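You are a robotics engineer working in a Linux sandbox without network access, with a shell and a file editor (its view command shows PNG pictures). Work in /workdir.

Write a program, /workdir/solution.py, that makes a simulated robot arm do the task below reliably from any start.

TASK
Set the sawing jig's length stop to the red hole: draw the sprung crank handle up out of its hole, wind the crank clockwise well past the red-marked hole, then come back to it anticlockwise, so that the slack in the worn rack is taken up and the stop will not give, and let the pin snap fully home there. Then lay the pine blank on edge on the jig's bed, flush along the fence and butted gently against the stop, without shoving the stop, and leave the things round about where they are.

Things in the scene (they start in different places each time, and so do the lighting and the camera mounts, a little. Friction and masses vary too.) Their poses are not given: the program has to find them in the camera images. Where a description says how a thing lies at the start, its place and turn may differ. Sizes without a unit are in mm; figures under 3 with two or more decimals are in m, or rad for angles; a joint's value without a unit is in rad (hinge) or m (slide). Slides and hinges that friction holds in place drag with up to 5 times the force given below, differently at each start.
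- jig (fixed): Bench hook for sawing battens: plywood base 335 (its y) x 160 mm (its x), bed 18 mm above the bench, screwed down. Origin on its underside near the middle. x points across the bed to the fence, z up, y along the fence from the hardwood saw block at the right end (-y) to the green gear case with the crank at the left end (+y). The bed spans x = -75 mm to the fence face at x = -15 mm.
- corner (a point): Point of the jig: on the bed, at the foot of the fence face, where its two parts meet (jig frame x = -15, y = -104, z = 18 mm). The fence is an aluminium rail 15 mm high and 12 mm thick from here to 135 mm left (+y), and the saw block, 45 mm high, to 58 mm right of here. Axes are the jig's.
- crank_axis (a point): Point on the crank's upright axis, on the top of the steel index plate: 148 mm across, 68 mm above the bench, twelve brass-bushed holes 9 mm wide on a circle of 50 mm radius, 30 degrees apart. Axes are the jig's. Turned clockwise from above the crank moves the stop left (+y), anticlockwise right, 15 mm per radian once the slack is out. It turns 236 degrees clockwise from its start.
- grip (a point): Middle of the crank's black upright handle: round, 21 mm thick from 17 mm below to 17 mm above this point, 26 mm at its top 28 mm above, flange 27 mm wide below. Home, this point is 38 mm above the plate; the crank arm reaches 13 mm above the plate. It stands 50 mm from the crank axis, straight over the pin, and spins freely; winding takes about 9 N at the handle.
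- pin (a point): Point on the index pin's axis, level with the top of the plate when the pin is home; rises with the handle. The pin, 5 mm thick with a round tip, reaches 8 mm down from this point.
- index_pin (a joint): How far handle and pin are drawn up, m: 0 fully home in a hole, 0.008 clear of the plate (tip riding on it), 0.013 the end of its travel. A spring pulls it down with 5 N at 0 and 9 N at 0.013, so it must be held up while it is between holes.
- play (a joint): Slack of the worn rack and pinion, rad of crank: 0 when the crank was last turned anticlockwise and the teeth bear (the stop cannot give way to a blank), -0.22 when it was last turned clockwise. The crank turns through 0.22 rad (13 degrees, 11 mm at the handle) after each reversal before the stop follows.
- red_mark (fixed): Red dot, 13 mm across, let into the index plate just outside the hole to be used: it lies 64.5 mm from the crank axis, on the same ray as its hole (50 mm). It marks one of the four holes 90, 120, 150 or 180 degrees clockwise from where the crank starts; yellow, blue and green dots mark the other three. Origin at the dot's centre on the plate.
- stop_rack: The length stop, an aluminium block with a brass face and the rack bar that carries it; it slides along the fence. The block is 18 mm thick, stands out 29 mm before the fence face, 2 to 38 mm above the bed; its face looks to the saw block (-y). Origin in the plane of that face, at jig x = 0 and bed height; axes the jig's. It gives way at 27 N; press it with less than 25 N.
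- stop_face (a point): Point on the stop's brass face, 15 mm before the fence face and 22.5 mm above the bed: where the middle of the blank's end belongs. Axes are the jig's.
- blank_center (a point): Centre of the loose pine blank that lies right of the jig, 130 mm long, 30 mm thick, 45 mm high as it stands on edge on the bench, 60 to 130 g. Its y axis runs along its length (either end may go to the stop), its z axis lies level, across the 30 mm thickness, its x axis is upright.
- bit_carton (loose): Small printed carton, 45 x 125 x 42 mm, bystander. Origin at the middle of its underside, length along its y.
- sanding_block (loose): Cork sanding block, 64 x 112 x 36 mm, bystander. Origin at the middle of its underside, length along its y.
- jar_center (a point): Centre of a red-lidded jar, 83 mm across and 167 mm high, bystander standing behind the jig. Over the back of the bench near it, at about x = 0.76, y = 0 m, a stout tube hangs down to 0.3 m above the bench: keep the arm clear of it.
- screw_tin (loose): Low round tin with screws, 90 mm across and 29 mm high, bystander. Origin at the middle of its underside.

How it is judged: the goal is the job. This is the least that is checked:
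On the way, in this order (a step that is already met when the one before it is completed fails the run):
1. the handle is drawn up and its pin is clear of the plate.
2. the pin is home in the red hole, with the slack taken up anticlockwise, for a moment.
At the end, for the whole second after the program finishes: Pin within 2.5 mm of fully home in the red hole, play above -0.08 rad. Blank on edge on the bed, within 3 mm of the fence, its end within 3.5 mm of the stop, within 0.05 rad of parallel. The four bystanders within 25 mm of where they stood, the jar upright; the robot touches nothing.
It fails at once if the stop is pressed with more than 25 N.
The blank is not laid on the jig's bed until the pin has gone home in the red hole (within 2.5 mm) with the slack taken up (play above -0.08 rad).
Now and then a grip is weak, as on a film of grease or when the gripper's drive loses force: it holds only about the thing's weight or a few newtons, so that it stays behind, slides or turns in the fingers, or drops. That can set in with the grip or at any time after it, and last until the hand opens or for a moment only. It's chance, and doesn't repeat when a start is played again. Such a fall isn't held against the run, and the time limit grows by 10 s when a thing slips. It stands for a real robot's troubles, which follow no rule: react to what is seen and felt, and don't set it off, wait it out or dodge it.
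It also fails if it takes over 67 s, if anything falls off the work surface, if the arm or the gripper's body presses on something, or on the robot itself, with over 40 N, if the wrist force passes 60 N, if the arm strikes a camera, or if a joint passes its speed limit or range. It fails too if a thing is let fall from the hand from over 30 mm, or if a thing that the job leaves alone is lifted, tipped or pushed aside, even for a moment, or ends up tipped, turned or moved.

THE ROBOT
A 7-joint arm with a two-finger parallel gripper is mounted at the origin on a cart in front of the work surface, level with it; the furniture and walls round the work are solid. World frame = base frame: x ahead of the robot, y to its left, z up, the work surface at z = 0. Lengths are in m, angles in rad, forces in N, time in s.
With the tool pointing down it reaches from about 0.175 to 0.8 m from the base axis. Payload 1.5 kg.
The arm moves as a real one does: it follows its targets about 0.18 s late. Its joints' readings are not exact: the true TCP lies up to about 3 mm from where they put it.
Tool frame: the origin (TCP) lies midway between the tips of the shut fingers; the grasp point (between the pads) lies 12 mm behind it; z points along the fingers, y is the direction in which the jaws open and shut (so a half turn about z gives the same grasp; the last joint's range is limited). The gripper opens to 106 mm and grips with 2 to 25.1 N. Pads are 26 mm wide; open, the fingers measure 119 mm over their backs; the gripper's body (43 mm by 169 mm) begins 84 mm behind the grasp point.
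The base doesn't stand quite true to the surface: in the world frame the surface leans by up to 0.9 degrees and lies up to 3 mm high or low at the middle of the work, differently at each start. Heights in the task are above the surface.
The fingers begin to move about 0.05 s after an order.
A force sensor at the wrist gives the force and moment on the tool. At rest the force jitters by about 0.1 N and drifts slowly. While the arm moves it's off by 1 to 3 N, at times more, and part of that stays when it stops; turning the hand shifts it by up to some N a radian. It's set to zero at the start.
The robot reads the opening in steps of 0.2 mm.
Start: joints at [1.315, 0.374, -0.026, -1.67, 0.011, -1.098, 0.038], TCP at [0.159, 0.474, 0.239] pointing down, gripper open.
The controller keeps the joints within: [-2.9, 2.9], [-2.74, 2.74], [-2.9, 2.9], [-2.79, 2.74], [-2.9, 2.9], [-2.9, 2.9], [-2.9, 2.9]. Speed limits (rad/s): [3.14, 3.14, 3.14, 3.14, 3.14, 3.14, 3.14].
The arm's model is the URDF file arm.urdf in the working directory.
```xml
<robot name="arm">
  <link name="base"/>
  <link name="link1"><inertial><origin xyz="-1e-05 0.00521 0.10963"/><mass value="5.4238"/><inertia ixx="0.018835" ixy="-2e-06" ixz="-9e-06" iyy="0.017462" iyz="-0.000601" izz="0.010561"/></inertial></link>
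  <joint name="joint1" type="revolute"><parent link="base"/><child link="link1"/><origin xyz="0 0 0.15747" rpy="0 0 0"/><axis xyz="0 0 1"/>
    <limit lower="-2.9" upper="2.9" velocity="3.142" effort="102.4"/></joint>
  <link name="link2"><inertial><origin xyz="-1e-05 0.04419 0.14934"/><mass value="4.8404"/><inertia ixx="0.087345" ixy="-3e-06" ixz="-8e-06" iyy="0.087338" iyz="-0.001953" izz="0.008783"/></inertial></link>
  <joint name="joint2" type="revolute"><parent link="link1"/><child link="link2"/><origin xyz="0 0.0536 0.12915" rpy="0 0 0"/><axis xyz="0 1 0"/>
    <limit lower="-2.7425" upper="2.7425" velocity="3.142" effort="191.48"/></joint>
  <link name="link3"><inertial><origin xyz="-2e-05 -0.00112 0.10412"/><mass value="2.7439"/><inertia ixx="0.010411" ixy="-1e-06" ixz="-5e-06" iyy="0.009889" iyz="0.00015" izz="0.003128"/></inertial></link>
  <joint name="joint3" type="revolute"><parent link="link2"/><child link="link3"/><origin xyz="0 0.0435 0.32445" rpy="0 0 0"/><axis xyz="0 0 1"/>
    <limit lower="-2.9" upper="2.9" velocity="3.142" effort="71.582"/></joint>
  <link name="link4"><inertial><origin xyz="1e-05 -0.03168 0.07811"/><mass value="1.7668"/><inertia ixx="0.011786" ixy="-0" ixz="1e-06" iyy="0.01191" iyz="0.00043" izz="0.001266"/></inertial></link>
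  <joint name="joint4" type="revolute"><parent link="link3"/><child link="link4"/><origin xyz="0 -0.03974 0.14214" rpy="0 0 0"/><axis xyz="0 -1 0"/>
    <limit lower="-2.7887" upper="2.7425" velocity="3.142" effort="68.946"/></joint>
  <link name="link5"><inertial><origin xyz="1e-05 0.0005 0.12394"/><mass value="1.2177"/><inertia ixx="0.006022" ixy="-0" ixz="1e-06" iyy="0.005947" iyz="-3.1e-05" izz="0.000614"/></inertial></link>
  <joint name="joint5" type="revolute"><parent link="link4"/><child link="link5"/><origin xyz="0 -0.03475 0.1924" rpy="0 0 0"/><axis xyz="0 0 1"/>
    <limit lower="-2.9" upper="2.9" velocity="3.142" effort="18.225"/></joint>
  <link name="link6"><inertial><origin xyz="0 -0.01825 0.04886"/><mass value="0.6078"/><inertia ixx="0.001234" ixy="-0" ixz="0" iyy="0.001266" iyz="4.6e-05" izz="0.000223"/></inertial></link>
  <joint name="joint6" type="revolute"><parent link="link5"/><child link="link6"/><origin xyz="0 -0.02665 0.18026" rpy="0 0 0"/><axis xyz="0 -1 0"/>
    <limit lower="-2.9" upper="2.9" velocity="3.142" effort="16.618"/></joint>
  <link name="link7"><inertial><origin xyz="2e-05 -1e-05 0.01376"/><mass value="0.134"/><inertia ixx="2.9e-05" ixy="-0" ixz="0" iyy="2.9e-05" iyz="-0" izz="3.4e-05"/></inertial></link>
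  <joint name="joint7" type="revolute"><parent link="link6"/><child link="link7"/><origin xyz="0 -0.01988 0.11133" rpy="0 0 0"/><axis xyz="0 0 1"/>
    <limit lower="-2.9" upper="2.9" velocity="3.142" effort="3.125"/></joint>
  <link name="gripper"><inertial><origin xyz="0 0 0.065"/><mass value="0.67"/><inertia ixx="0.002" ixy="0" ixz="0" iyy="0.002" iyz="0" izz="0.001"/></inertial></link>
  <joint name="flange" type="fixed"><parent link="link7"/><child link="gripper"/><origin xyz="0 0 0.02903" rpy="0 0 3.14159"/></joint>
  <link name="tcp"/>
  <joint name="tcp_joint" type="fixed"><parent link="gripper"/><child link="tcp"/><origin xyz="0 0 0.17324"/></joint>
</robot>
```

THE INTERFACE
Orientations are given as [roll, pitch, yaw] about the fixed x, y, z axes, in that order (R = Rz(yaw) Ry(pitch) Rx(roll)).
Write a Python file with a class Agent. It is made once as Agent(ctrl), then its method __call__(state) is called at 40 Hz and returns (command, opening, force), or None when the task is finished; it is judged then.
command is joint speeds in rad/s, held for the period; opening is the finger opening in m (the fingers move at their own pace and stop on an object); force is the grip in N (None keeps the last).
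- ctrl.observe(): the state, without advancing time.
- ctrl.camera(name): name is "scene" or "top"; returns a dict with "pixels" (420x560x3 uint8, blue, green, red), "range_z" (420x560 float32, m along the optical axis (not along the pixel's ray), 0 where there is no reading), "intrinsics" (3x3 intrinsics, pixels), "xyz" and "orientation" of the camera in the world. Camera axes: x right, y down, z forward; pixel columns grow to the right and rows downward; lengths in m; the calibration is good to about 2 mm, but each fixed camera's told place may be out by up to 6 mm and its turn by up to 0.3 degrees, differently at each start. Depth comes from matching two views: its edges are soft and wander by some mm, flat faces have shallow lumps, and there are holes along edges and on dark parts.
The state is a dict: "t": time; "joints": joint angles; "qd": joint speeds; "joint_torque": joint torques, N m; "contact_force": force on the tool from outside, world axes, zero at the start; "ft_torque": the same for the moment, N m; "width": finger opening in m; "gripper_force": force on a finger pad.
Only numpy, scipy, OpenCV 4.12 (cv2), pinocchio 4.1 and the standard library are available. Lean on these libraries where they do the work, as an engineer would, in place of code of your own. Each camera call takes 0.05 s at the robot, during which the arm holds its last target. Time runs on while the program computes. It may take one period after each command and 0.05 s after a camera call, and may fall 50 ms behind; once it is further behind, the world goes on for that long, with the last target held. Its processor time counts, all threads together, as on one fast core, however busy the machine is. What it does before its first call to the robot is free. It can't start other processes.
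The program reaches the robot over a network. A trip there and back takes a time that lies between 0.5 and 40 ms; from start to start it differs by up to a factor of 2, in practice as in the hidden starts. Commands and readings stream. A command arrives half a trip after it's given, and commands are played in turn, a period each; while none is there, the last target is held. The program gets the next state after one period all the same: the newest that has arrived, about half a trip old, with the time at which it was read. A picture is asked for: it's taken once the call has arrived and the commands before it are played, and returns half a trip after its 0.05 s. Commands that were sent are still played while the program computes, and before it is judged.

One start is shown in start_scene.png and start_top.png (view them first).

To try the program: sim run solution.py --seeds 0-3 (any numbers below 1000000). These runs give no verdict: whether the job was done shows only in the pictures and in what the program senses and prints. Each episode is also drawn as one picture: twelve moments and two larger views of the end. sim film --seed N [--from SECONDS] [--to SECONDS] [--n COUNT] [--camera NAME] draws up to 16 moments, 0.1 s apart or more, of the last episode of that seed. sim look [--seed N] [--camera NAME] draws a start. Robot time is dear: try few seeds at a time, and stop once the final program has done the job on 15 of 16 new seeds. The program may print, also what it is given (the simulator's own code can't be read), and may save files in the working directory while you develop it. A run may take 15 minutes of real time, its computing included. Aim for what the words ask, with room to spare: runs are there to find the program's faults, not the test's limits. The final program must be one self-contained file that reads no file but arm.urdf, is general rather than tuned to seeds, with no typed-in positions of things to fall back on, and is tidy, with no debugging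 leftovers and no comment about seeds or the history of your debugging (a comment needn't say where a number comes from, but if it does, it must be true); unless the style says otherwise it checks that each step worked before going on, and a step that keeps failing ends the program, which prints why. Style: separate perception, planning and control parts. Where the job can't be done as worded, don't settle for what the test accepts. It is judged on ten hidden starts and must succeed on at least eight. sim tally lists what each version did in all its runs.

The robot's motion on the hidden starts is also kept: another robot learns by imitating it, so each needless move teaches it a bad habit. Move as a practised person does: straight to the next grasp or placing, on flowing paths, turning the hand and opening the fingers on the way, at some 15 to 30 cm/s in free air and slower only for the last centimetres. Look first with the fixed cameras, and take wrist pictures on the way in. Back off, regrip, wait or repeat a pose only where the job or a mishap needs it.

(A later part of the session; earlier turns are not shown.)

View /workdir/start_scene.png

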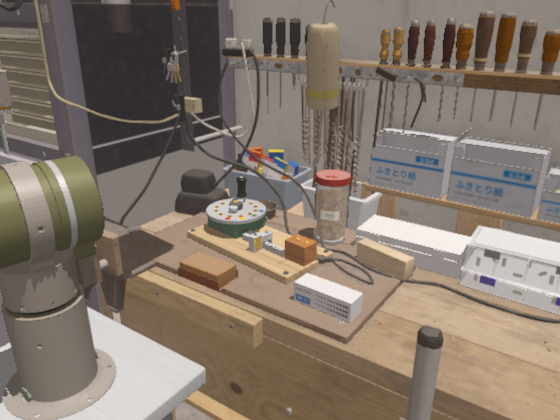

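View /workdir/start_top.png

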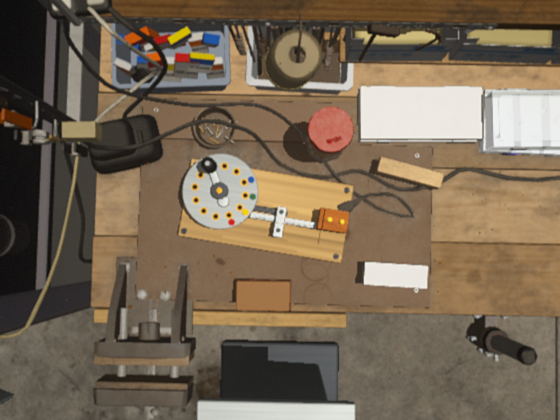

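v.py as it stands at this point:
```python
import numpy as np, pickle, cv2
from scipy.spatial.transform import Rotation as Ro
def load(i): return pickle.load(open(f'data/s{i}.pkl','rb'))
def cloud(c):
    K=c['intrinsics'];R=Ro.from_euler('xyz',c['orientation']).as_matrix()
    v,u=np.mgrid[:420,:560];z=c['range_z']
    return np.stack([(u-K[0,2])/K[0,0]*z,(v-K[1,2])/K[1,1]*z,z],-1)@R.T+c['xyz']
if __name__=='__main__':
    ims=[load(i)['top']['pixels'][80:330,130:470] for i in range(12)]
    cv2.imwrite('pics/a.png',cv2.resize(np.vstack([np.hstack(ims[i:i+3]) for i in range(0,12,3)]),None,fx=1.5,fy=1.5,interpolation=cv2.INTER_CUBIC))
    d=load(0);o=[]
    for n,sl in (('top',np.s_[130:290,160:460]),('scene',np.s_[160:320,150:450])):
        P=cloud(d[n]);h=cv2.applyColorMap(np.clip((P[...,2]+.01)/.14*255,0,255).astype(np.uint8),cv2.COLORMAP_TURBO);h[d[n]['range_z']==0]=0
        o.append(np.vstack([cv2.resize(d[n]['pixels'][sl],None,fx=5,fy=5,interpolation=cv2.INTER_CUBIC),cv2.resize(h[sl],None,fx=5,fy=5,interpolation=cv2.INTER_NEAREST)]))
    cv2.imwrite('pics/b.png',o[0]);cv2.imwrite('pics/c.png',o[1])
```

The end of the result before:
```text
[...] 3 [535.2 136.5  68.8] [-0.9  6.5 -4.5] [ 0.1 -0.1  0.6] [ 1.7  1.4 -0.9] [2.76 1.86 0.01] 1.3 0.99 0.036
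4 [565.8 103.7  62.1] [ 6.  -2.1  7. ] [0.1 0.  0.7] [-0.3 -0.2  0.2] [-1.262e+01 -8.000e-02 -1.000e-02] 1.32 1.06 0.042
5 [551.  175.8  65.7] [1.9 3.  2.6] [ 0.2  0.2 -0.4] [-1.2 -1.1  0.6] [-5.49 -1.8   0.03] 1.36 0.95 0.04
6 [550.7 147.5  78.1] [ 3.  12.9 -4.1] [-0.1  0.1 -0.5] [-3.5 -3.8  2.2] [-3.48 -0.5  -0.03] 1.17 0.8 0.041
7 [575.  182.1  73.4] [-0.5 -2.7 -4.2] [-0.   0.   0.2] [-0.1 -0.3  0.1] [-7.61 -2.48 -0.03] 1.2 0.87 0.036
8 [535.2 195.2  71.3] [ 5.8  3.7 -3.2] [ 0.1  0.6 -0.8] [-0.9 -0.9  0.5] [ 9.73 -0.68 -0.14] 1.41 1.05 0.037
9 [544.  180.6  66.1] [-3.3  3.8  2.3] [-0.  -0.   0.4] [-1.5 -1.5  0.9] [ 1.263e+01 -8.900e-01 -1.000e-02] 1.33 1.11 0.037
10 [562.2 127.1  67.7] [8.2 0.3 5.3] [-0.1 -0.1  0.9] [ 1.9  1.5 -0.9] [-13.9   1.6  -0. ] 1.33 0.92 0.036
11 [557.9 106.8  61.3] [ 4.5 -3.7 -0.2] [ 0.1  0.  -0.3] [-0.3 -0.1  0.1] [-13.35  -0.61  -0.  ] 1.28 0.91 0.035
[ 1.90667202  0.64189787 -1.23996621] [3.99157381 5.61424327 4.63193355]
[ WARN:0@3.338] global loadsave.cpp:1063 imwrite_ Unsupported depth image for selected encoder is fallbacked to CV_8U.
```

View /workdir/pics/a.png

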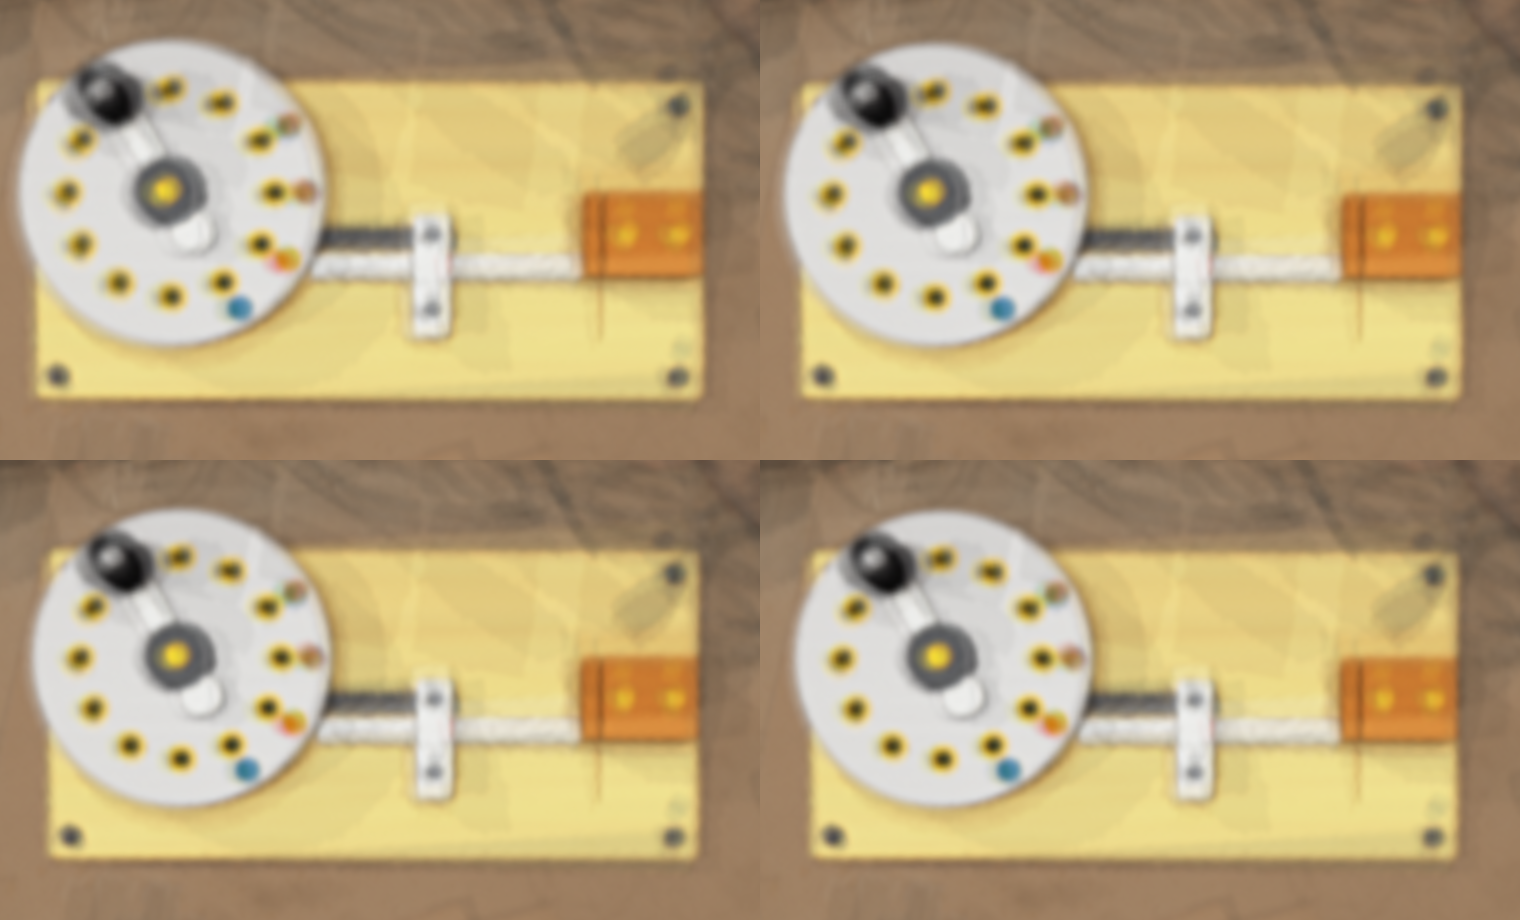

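```bash
cd /workdir; cat > p3.py <<'E'
import pickle,numpy as np
M=pickle.load(open('data/M.pkl','rb'));gx=np.arange(100,-130,-.5);gy=np.arange(90,-290,-.5)
def e(k,ax,other,rng,ch=0):
    I=M[k][...,ch]
    if ax=='x': p=I[:,(gy>other[0])&(gy<other[1])].mean(1);g=gx
    else: p=I[(gx>other[0])&(gx<other[1])].mean(0);g=gy
    d=np.abs(np.gradient(p));m=(g>rng[0])&(g<rng[1]);w=np.clip(d[m]-.5*d[m].max(),0,None);return round((w*g[m]).sum()/w.sum(),2)
print('fence front',e(1,'x',(-195,-150),(-45,-35)),'back',e(1,'x',(-195,-150),(-33,-22)))
print('saw front',e(3,'x',(-255,-215),(-45,-35),1),'back',e(3,'x',(-255,-215),(-5,10),1))
print('bed front',e(0,'x',(-200,0),(-106,-94),1),'back',e(0,'x',(-200,-100),(50,70),1))
print('saw left',e(3,'y',(-20,-5),(-206,-195),1),'right',e(3,'y',(-30,-5),(-266,-252),2))
print('base',e(0,'y',(-80,-60),(60,80),1),e(0,'y',(-65,-50),(-270,-252),1))
print('stop',e(2,'y',(-62,-45),(-143,-130)),e(2,'y',(-66,-60),(-123,-110)),e(2,'x',(-133,-120),(-75,-63)),e(2,'x',(-133,-120),(-15,-3)))
E
python3 p3.py
```

```text
fence front -39.44 back -27.76
saw front -42.53 back 1.7
bed front -98.94 back 58.47
saw left -199.05 right -258.1
base 71.58 -261.17
stop -135.89 -118.55 -68.72 -9.31
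```

```bash
cd /workdir; cat perc.py > exp1.py; cat >> exp1.py <<'E'
import pinocchio as pin, pickle
DT=.025
def down(yaw): return Rotation.from_euler('xyz',[np.pi,0,yaw]).as_matrix()
class Agent:
    def __init__(s,ctrl):
        s.c=ctrl;s.m=pin.buildModelFromUrdf('arm.urdf');s.d=s.m.createData();s.f=s.m.getFrameId('tcp')
        s.g=None;s.log=[];s.open=.106;s.force=25;s.tag=''
    def fk(s,q):
        pin.framesForwardKinematics(s.m,s.d,q);T=s.d.oMf[s.f];return T.translation.copy(),T.rotation.copy()
    def __call__(s,st):
        s.st=st
        if s.g is None:
            s.q=st['joints'].copy();s.p,s.R=s.fk(s.q);s.g=s.run()
        try: next(s.g)
        except StopIteration:
            pickle.dump(s.log,open('data/log_%d.pkl'%s.id,'wb'));print(s.id);return None
        q=s.q.copy()
        for _ in range(2):
            p,R=s.fk(q);J=pin.computeFrameJacobian(s.m,s.d,q,s.f,pin.LOCAL_WORLD_ALIGNED)
            Ji=np.linalg.pinv(J);n=np.zeros(7);n[2]=-.02*q[2]
            q=q+Ji@np.r_[s.p-p,pin.log3(s.R@R.T)]+n-Ji@J@n
        v=(q-s.q)/DT;s.q=q
        s.log.append(dict(st,tag=s.tag,ref=s.p.copy(),qref=q.copy(),p=s.fk(st['joints'])[0]))
        return v,s.open,s.force
    def go(s,p,T,R=None):
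        p0,R0=s.p.copy(),s.R.copy();w=pin.log3((R0 if R is None else R)@R0.T);n=int(T/DT)
        for i in range(1,n+1):
            u=i/n;u=u**3*(10-15*u+6*u*u);s.p=p0+(p-p0)*u;s.R=pin.exp3(w*u)@R0;yield
    def wait(s,T):
        for _ in range(int(T/DT)):yield
    def run(s):
        sh=s.c.camera('top');s.id=int(sh['xyz'][0]*1e4);top=View(sh);sc=View(s.c.camera('scene'))
        c,ph,_=fit_ring(top,find_plate(top),np.arange(0,HOLE_PITCH,.04));c2,_,_=fit_ring(sc,c[:2],np.array([ph]))
        a=ph+np.arange(12)*HOLE_PITCH;col=top.colour_at((c+DOT_RADIUS*ray(a))[None])[0]
        ch=(col.max(1)-col.min(1))/(col.max(1)+10);k=np.argmax([np.roll(ch,-j)[:4].sum() for j in range(12)])
        yaw=(a[k]+np.radians(150)+np.pi)%(2*np.pi)-np.pi
        red=a[np.argmax((col[:,2]-col[:,:2].max(1))/(col.max(1)+10))]
        c=(c+c2)/2;c[2]=.068+(c[2]-.068)*.5;a0=yaw+np.pi/6;turn=(a0-red)%(2*np.pi)
        y0=np.arctan2(s.R[1,0],s.R[0,0]);print('yaw0',y0,'jig',yaw,'turn',np.degrees(turn),c)
        g=c+.05*ray(a0)+[0,0,.038-.012]
        s.tag='go';s.open=.06
        yield from s.go(g+[0,0,.06],2,down(y0))
        yield from s.go(g,.8);yield from s.wait(.5)
        F0=s.st['contact_force'].copy()
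        s.tag='close';s.open=0
        for _ in range(60):
            F=s.st['contact_force']-F0;s.p=s.p+np.r_[F[:2],0]*.0004*DT;yield
        g=s.p.copy();s.tag='probe'
        for d in np.eye(3)[:2]:
            yield from s.go(g+d*.003,.3);yield from s.wait(.4);yield from s.go(g-d*.003,.4);yield from s.wait(.4)
        yield from s.go(g,.3);s.tag='lift'
        for _ in range(80):
            s.p=s.p+[0,0,.01*DT];yield
            if s.st['contact_force'][2]-F0[2]<-13:break
        yield from s.go(s.p-[0,0,.0035],.3);yield from s.wait(.4)
        s.tag='wind';cen=s.p-.05*ray(a0)
        for A,B,T in((a0,a0-turn-.45,4),(a0-turn-.45,a0-turn,1.2)):
            n=int(T/DT)
            for i in range(1,n+1):
                u=i/n;u=u*u*(3-2*u);an=A+(B-A)*u;F=s.st['contact_force']-F0
                cen=cen+ray(an)*(F@ray(an))*.0002*DT
                s.p=cen+.05*ray(an);yield
                if np.linalg.norm(F)>50:return
        yield from s.wait(.4);s.tag='lower'
        yield from s.go(np.r_[s.p[:2],g[2]],1);yield from s.wait(.4);s.open=.05;s.tag='open';yield from s.wait(.5)
        yield from s.go(s.p+[0,0,.06],.6)
E
sim run exp1.py --seeds 0-2; ls pics data
```

```text
seed 0: stopped at 0.96 s: the arm or the gripper's body pressed on something with over 40 N (gripper body/arm wrist3 on rack_c3) (0.96 s)
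  peaks (forces smoothed over 0.04 s; joint_speed as a share of its limit): {'wrist_N': 43.19, 'joint_speed': 0.38}
  printed:
    yaw0 1.2482738244146114 jig -0.2944312487714047 turn 120.00000000000007 [0.56312374 0.12238037 0.07172115]
seed 1: stopped at 1.01 s: the arm or the gripper's body pressed on something with over 40 N (gripper body/arm wrist3 on rack_c3) (1.01 s)
  peaks (forces smoothed over 0.04 s; joint_speed as a share of its limit): {'wrist_N': 46.05, 'joint_speed': 0.35}
  printed:
    yaw0 1.2485044665440925 jig 0.22140839612055707 turn 90.00000000000006 [0.53229372 0.19834601 0.06924513]
seed 2: stopped at 0.96 s: the arm or the gripper's body pressed on something with over 40 N (gripper body/arm wrist3 on rack_c3) (0.96 s)
  peaks (forces smoothed over 0.04 s; joint_speed as a share of its limit): {'wrist_N': 43.95, 'joint_speed': 0.38}
  printed:
    yaw0 1.248265729728973 jig -0.19804034423419736 turn 120.00000000000011 [0.56038312 0.10369072 0.07084976]
seed 0 drawn, picture: /workdir/pics/film_15_0.png
seed 1 drawn, picture: /workdir/pics/film_15_1.png
seed 2 drawn, picture: /workdir/pics/film_15_2.png
3 run
data:
M.pkl
s0.pkl
s1.pkl
s10.pkl
s11.pkl
s2.pkl
s3.pkl
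s4.pkl
s5.pkl
s6.pkl
s7.pkl
s8.pkl
s9.pkl

pics:
a.png
b.png
c.png
film_15_0.png
film_15_1.png
film_15_2.png
look_1.png
look_2.png
look_3.png
```

View /workdir/pics/film_15_0.png

```bash
cd /workdir; cat > p4.py <<'E'
from v import *
G=np.zeros((300,300))-.1
for i in range(12):
  d=load(i)
  for n in('top','scene'):
    P=cloud(d[n])[d[n]['range_z']>0];P=P[(P[:,0]>-.2)&(P[:,0]<1)&(P[:,1]>-.5)&(P[:,1]<.7)&(P[:,2]<.8)]
    if i<3:np.maximum.at(G,(((1-P[:,0])/.004).astype(int),((.7-P[:,1])/.004).astype(int)),P[:,2])
h=cv2.resize(cv2.applyColorMap(np.clip(G/.8*255,0,255).astype(np.uint8),cv2.COLORMAP_TURBO),None,fx=4,fy=4,interpolation=0)
for k in range(12):
    cv2.line(h,(0,k*100),(1200,k*100),(255,255,255));cv2.line(h,(k*100,0),(k*100,1200),(255,255,255))
    cv2.putText(h,'x%.1f'%(1-k*.1),(0,k*100+12),0,.5,(255,255,255));cv2.putText(h,'y%.1f'%(.7-k*.1),(k*100,1190),0,.5,(255,255,255))
cv2.imwrite('pics/a.png',h)
E
python3 p4.py
```

View /workdir/pics/a.png

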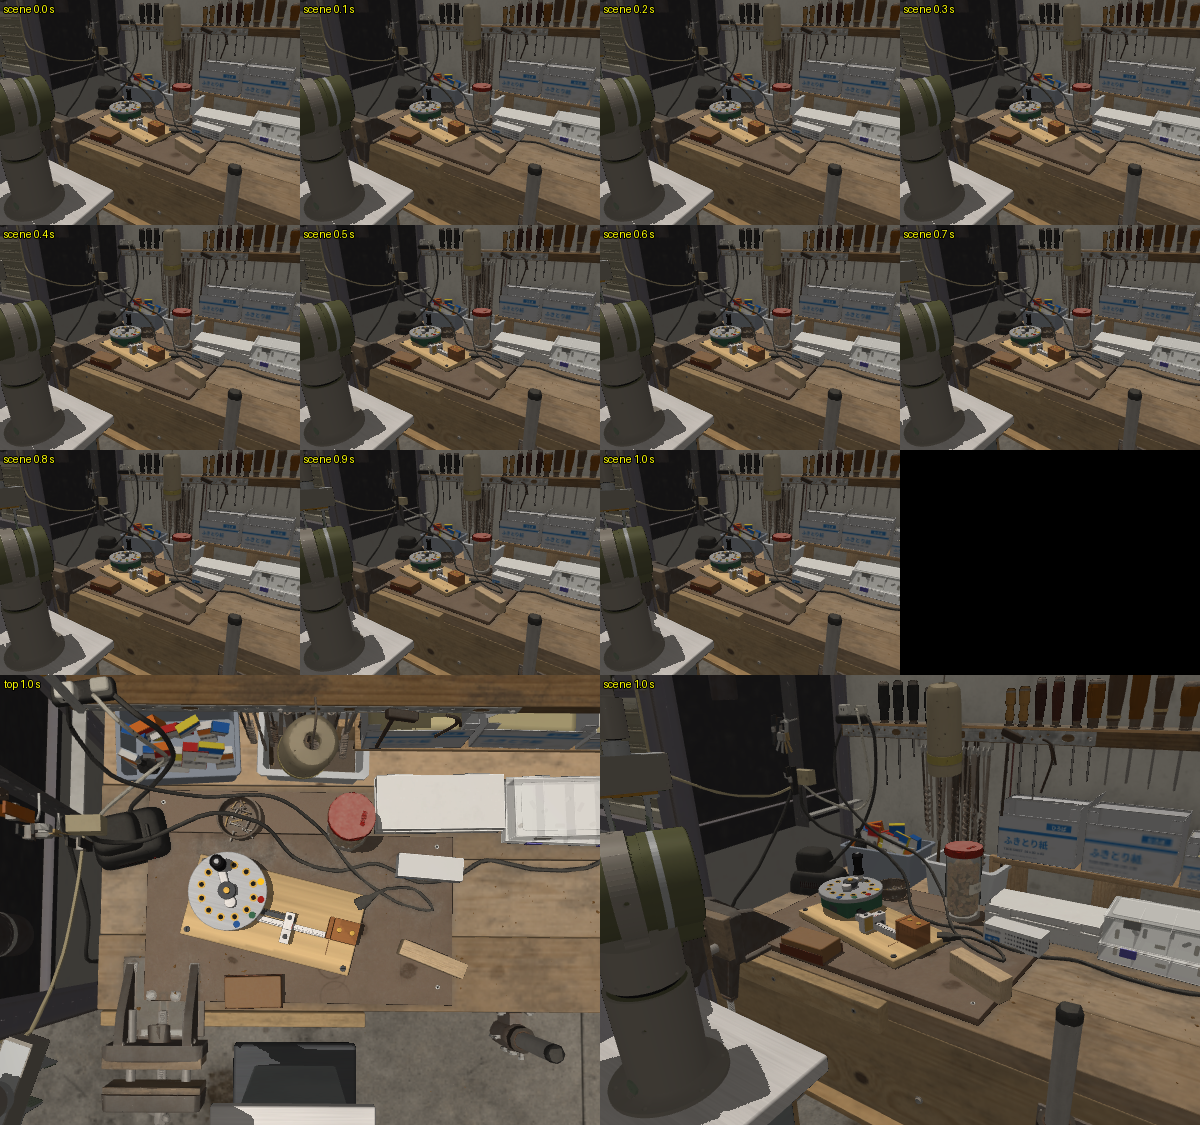

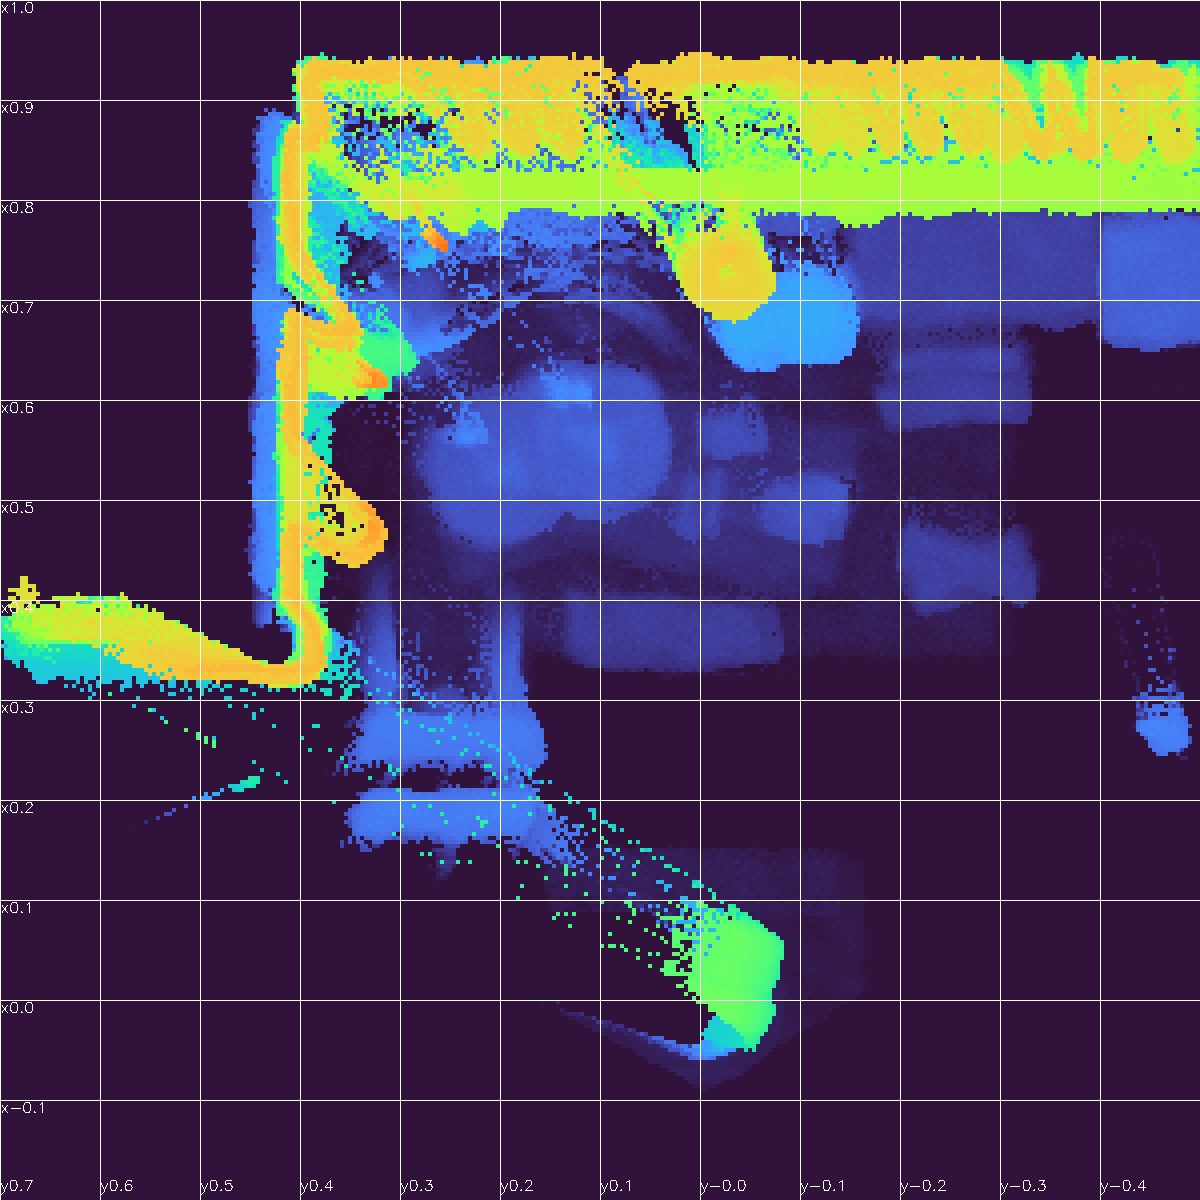

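```bash
cd /workdir; python3 - <<'E'
s=open('exp1.py').read()
s=s.replace("def go(s,p,T,R=None):","def go(s,p,T,R=None,via=None):").replace("s.p=p0+(p-p0)*u;","s.p=p0+(p-p0)*u if via is None else (1-u)**2*p0+2*u*(1-u)*via+u*u*p;")
s=s.replace("2,down(y0))","2.8,down(y0),np.array([s.p[0],g[1],s.p[2]]))")
open('exp1.py','w').write(s)
E
sim run exp1.py --seeds 0-2; ls data
cat > pl.py <<'E'
import pickle,sys,numpy as np,cv2
def plot(L,panels,t0=0,t1=99,out='pics/a.png',H=220,W=1500):
    L=[l for l in L if t0<=l['t']<=t1];t=np.array([l['t'] for l in L]);im=np.full((H*len(panels),W,3),255,np.uint8)
    X=60+(t-t[0])/(t[-1]-t[0])*(W-70);cols=[(0,0,220),(0,160,0),(220,0,0),(0,0,0),(200,0,200),(0,180,180),(128,128,128)]
    for k,(name,f) in enumerate(panels):
        Y=np.array([np.atleast_1d(f(l)) for l in L],float);lo,hi=np.nanmin(Y),np.nanmax(Y)+1e-9;y=lambda v:(k+1)*H-12-(v-lo)/(hi-lo)*(H-30)
        st=10**np.floor(np.log10((hi-lo)/2));st*=2 if (hi-lo)/st>10 else 1
        for v in np.arange(np.ceil(lo/st)*st,hi,st):cv2.line(im,(60,int(y(v))),(W,int(y(v))),(225,)*3);cv2.putText(im,'%.4g'%round(v,6),(0,int(y(v))+4),0,.4,(0,0,0))
        for j in range(Y.shape[1]):cv2.polylines(im,[np.nan_to_num(np.c_[X,y(Y[:,j])]).astype(np.int32)],False,cols[j],1,cv2.LINE_AA)
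        cv2.putText(im,name,(70,k*H+26),0,.5,(0,0,0))
    for s in range(int(np.ceil(t[0])),int(t[-1])+1):cv2.putText(im,str(s),(int(np.interp(s,t,X)),im.shape[0]-2),0,.4,(0,0,0))
    for i in range(1,len(L)):
        if L[i]['tag']!=L[i-1]['tag']:cv2.line(im,(int(X[i]),0),(int(X[i]),im.shape[0]),(190,)*3);cv2.putText(im,L[i]['tag'][:9],(int(X[i]),10),0,.35,(0,0,0))
    cv2.imwrite(out,im)
if __name__=='__main__':
    L=pickle.load(open('data/log_%s.pkl'%sys.argv[1],'rb'));a=[float(x) for x in sys.argv[2:4]] or [0,99]
    p0=[l for l in L if l['t']>=a[0]][0]['ref']
    plot(L,[('F',lambda l:l['contact_force']),('M',lambda l:l['ft_torque']),('p-ref mm',lambda l:np.clip((l['p']-l['ref'])*1e3,-12,12)),('pos',lambda l:np.r_[l['p']-p0][:2]*1e3),('z',lambda l:np.array([l['p'][2],l['ref'][2]])*1e3),('w, gf',lambda l:[min(l['width']*1e3,40),l['gripper_force']])],*a,out=sys.argv[4] if len(sys.argv)>4 else 'pics/a.png')
E
```

```text
seed 0: ran (20.72 s)
  peaks (forces smoothed over 0.04 s; joint_speed as a share of its limit): {'wrist_N': 30.11, 'joint_speed': 0.36}
  printed:
    yaw0 1.2482738244146114 jig -0.2944312487714047 turn 120.00000000000007 [0.56312374 0.12238037 0.07172115]
    4651
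seed 1: ran (20.65 s)
  peaks (forces smoothed over 0.04 s; joint_speed as a share of its limit): {'wrist_N': 19.6, 'joint_speed': 0.27}
  printed:
    yaw0 1.2485044665440925 jig 0.22140839612055707 turn 90.00000000000006 [0.53229372 0.19834601 0.06924513]
    4819
seed 2: ran (20.57 s)
  peaks (forces smoothed over 0.04 s; joint_speed as a share of its limit): {'wrist_N': 27.73, 'joint_speed': 0.37}
  printed:
    yaw0 1.248265729728973 jig -0.19804034423419736 turn 120.00000000000011 [0.56038312 0.10369072 0.07084976]
    4471
seed 0 drawn, picture: /workdir/pics/film_18_0.png
seed 1 drawn, picture: /workdir/pics/film_18_1.png
seed 2 drawn, picture: /workdir/pics/film_18_2.png
3 run
M.pkl
log_4471.pkl
log_4651.pkl
log_4819.pkl
s0.pkl
s1.pkl
s10.pkl
s11.pkl
s2.pkl
s3.pkl
s4.pkl
s5.pkl
s6.pkl
s7.pkl
s8.pkl
s9.pkl
```

```bash
cd /workdir; python3 pl.py 4651 2.5 21 pics/a.png; python3 pl.py 4819 2.5 21 pics/b.png; python3 pl.py 4471 2.5 21 pics/c.png
```

View /workdir/pics/a.png

View /workdir/pics/b.png

View /workdir/pics/c.png

View /workdir/pics/film_18_0.png

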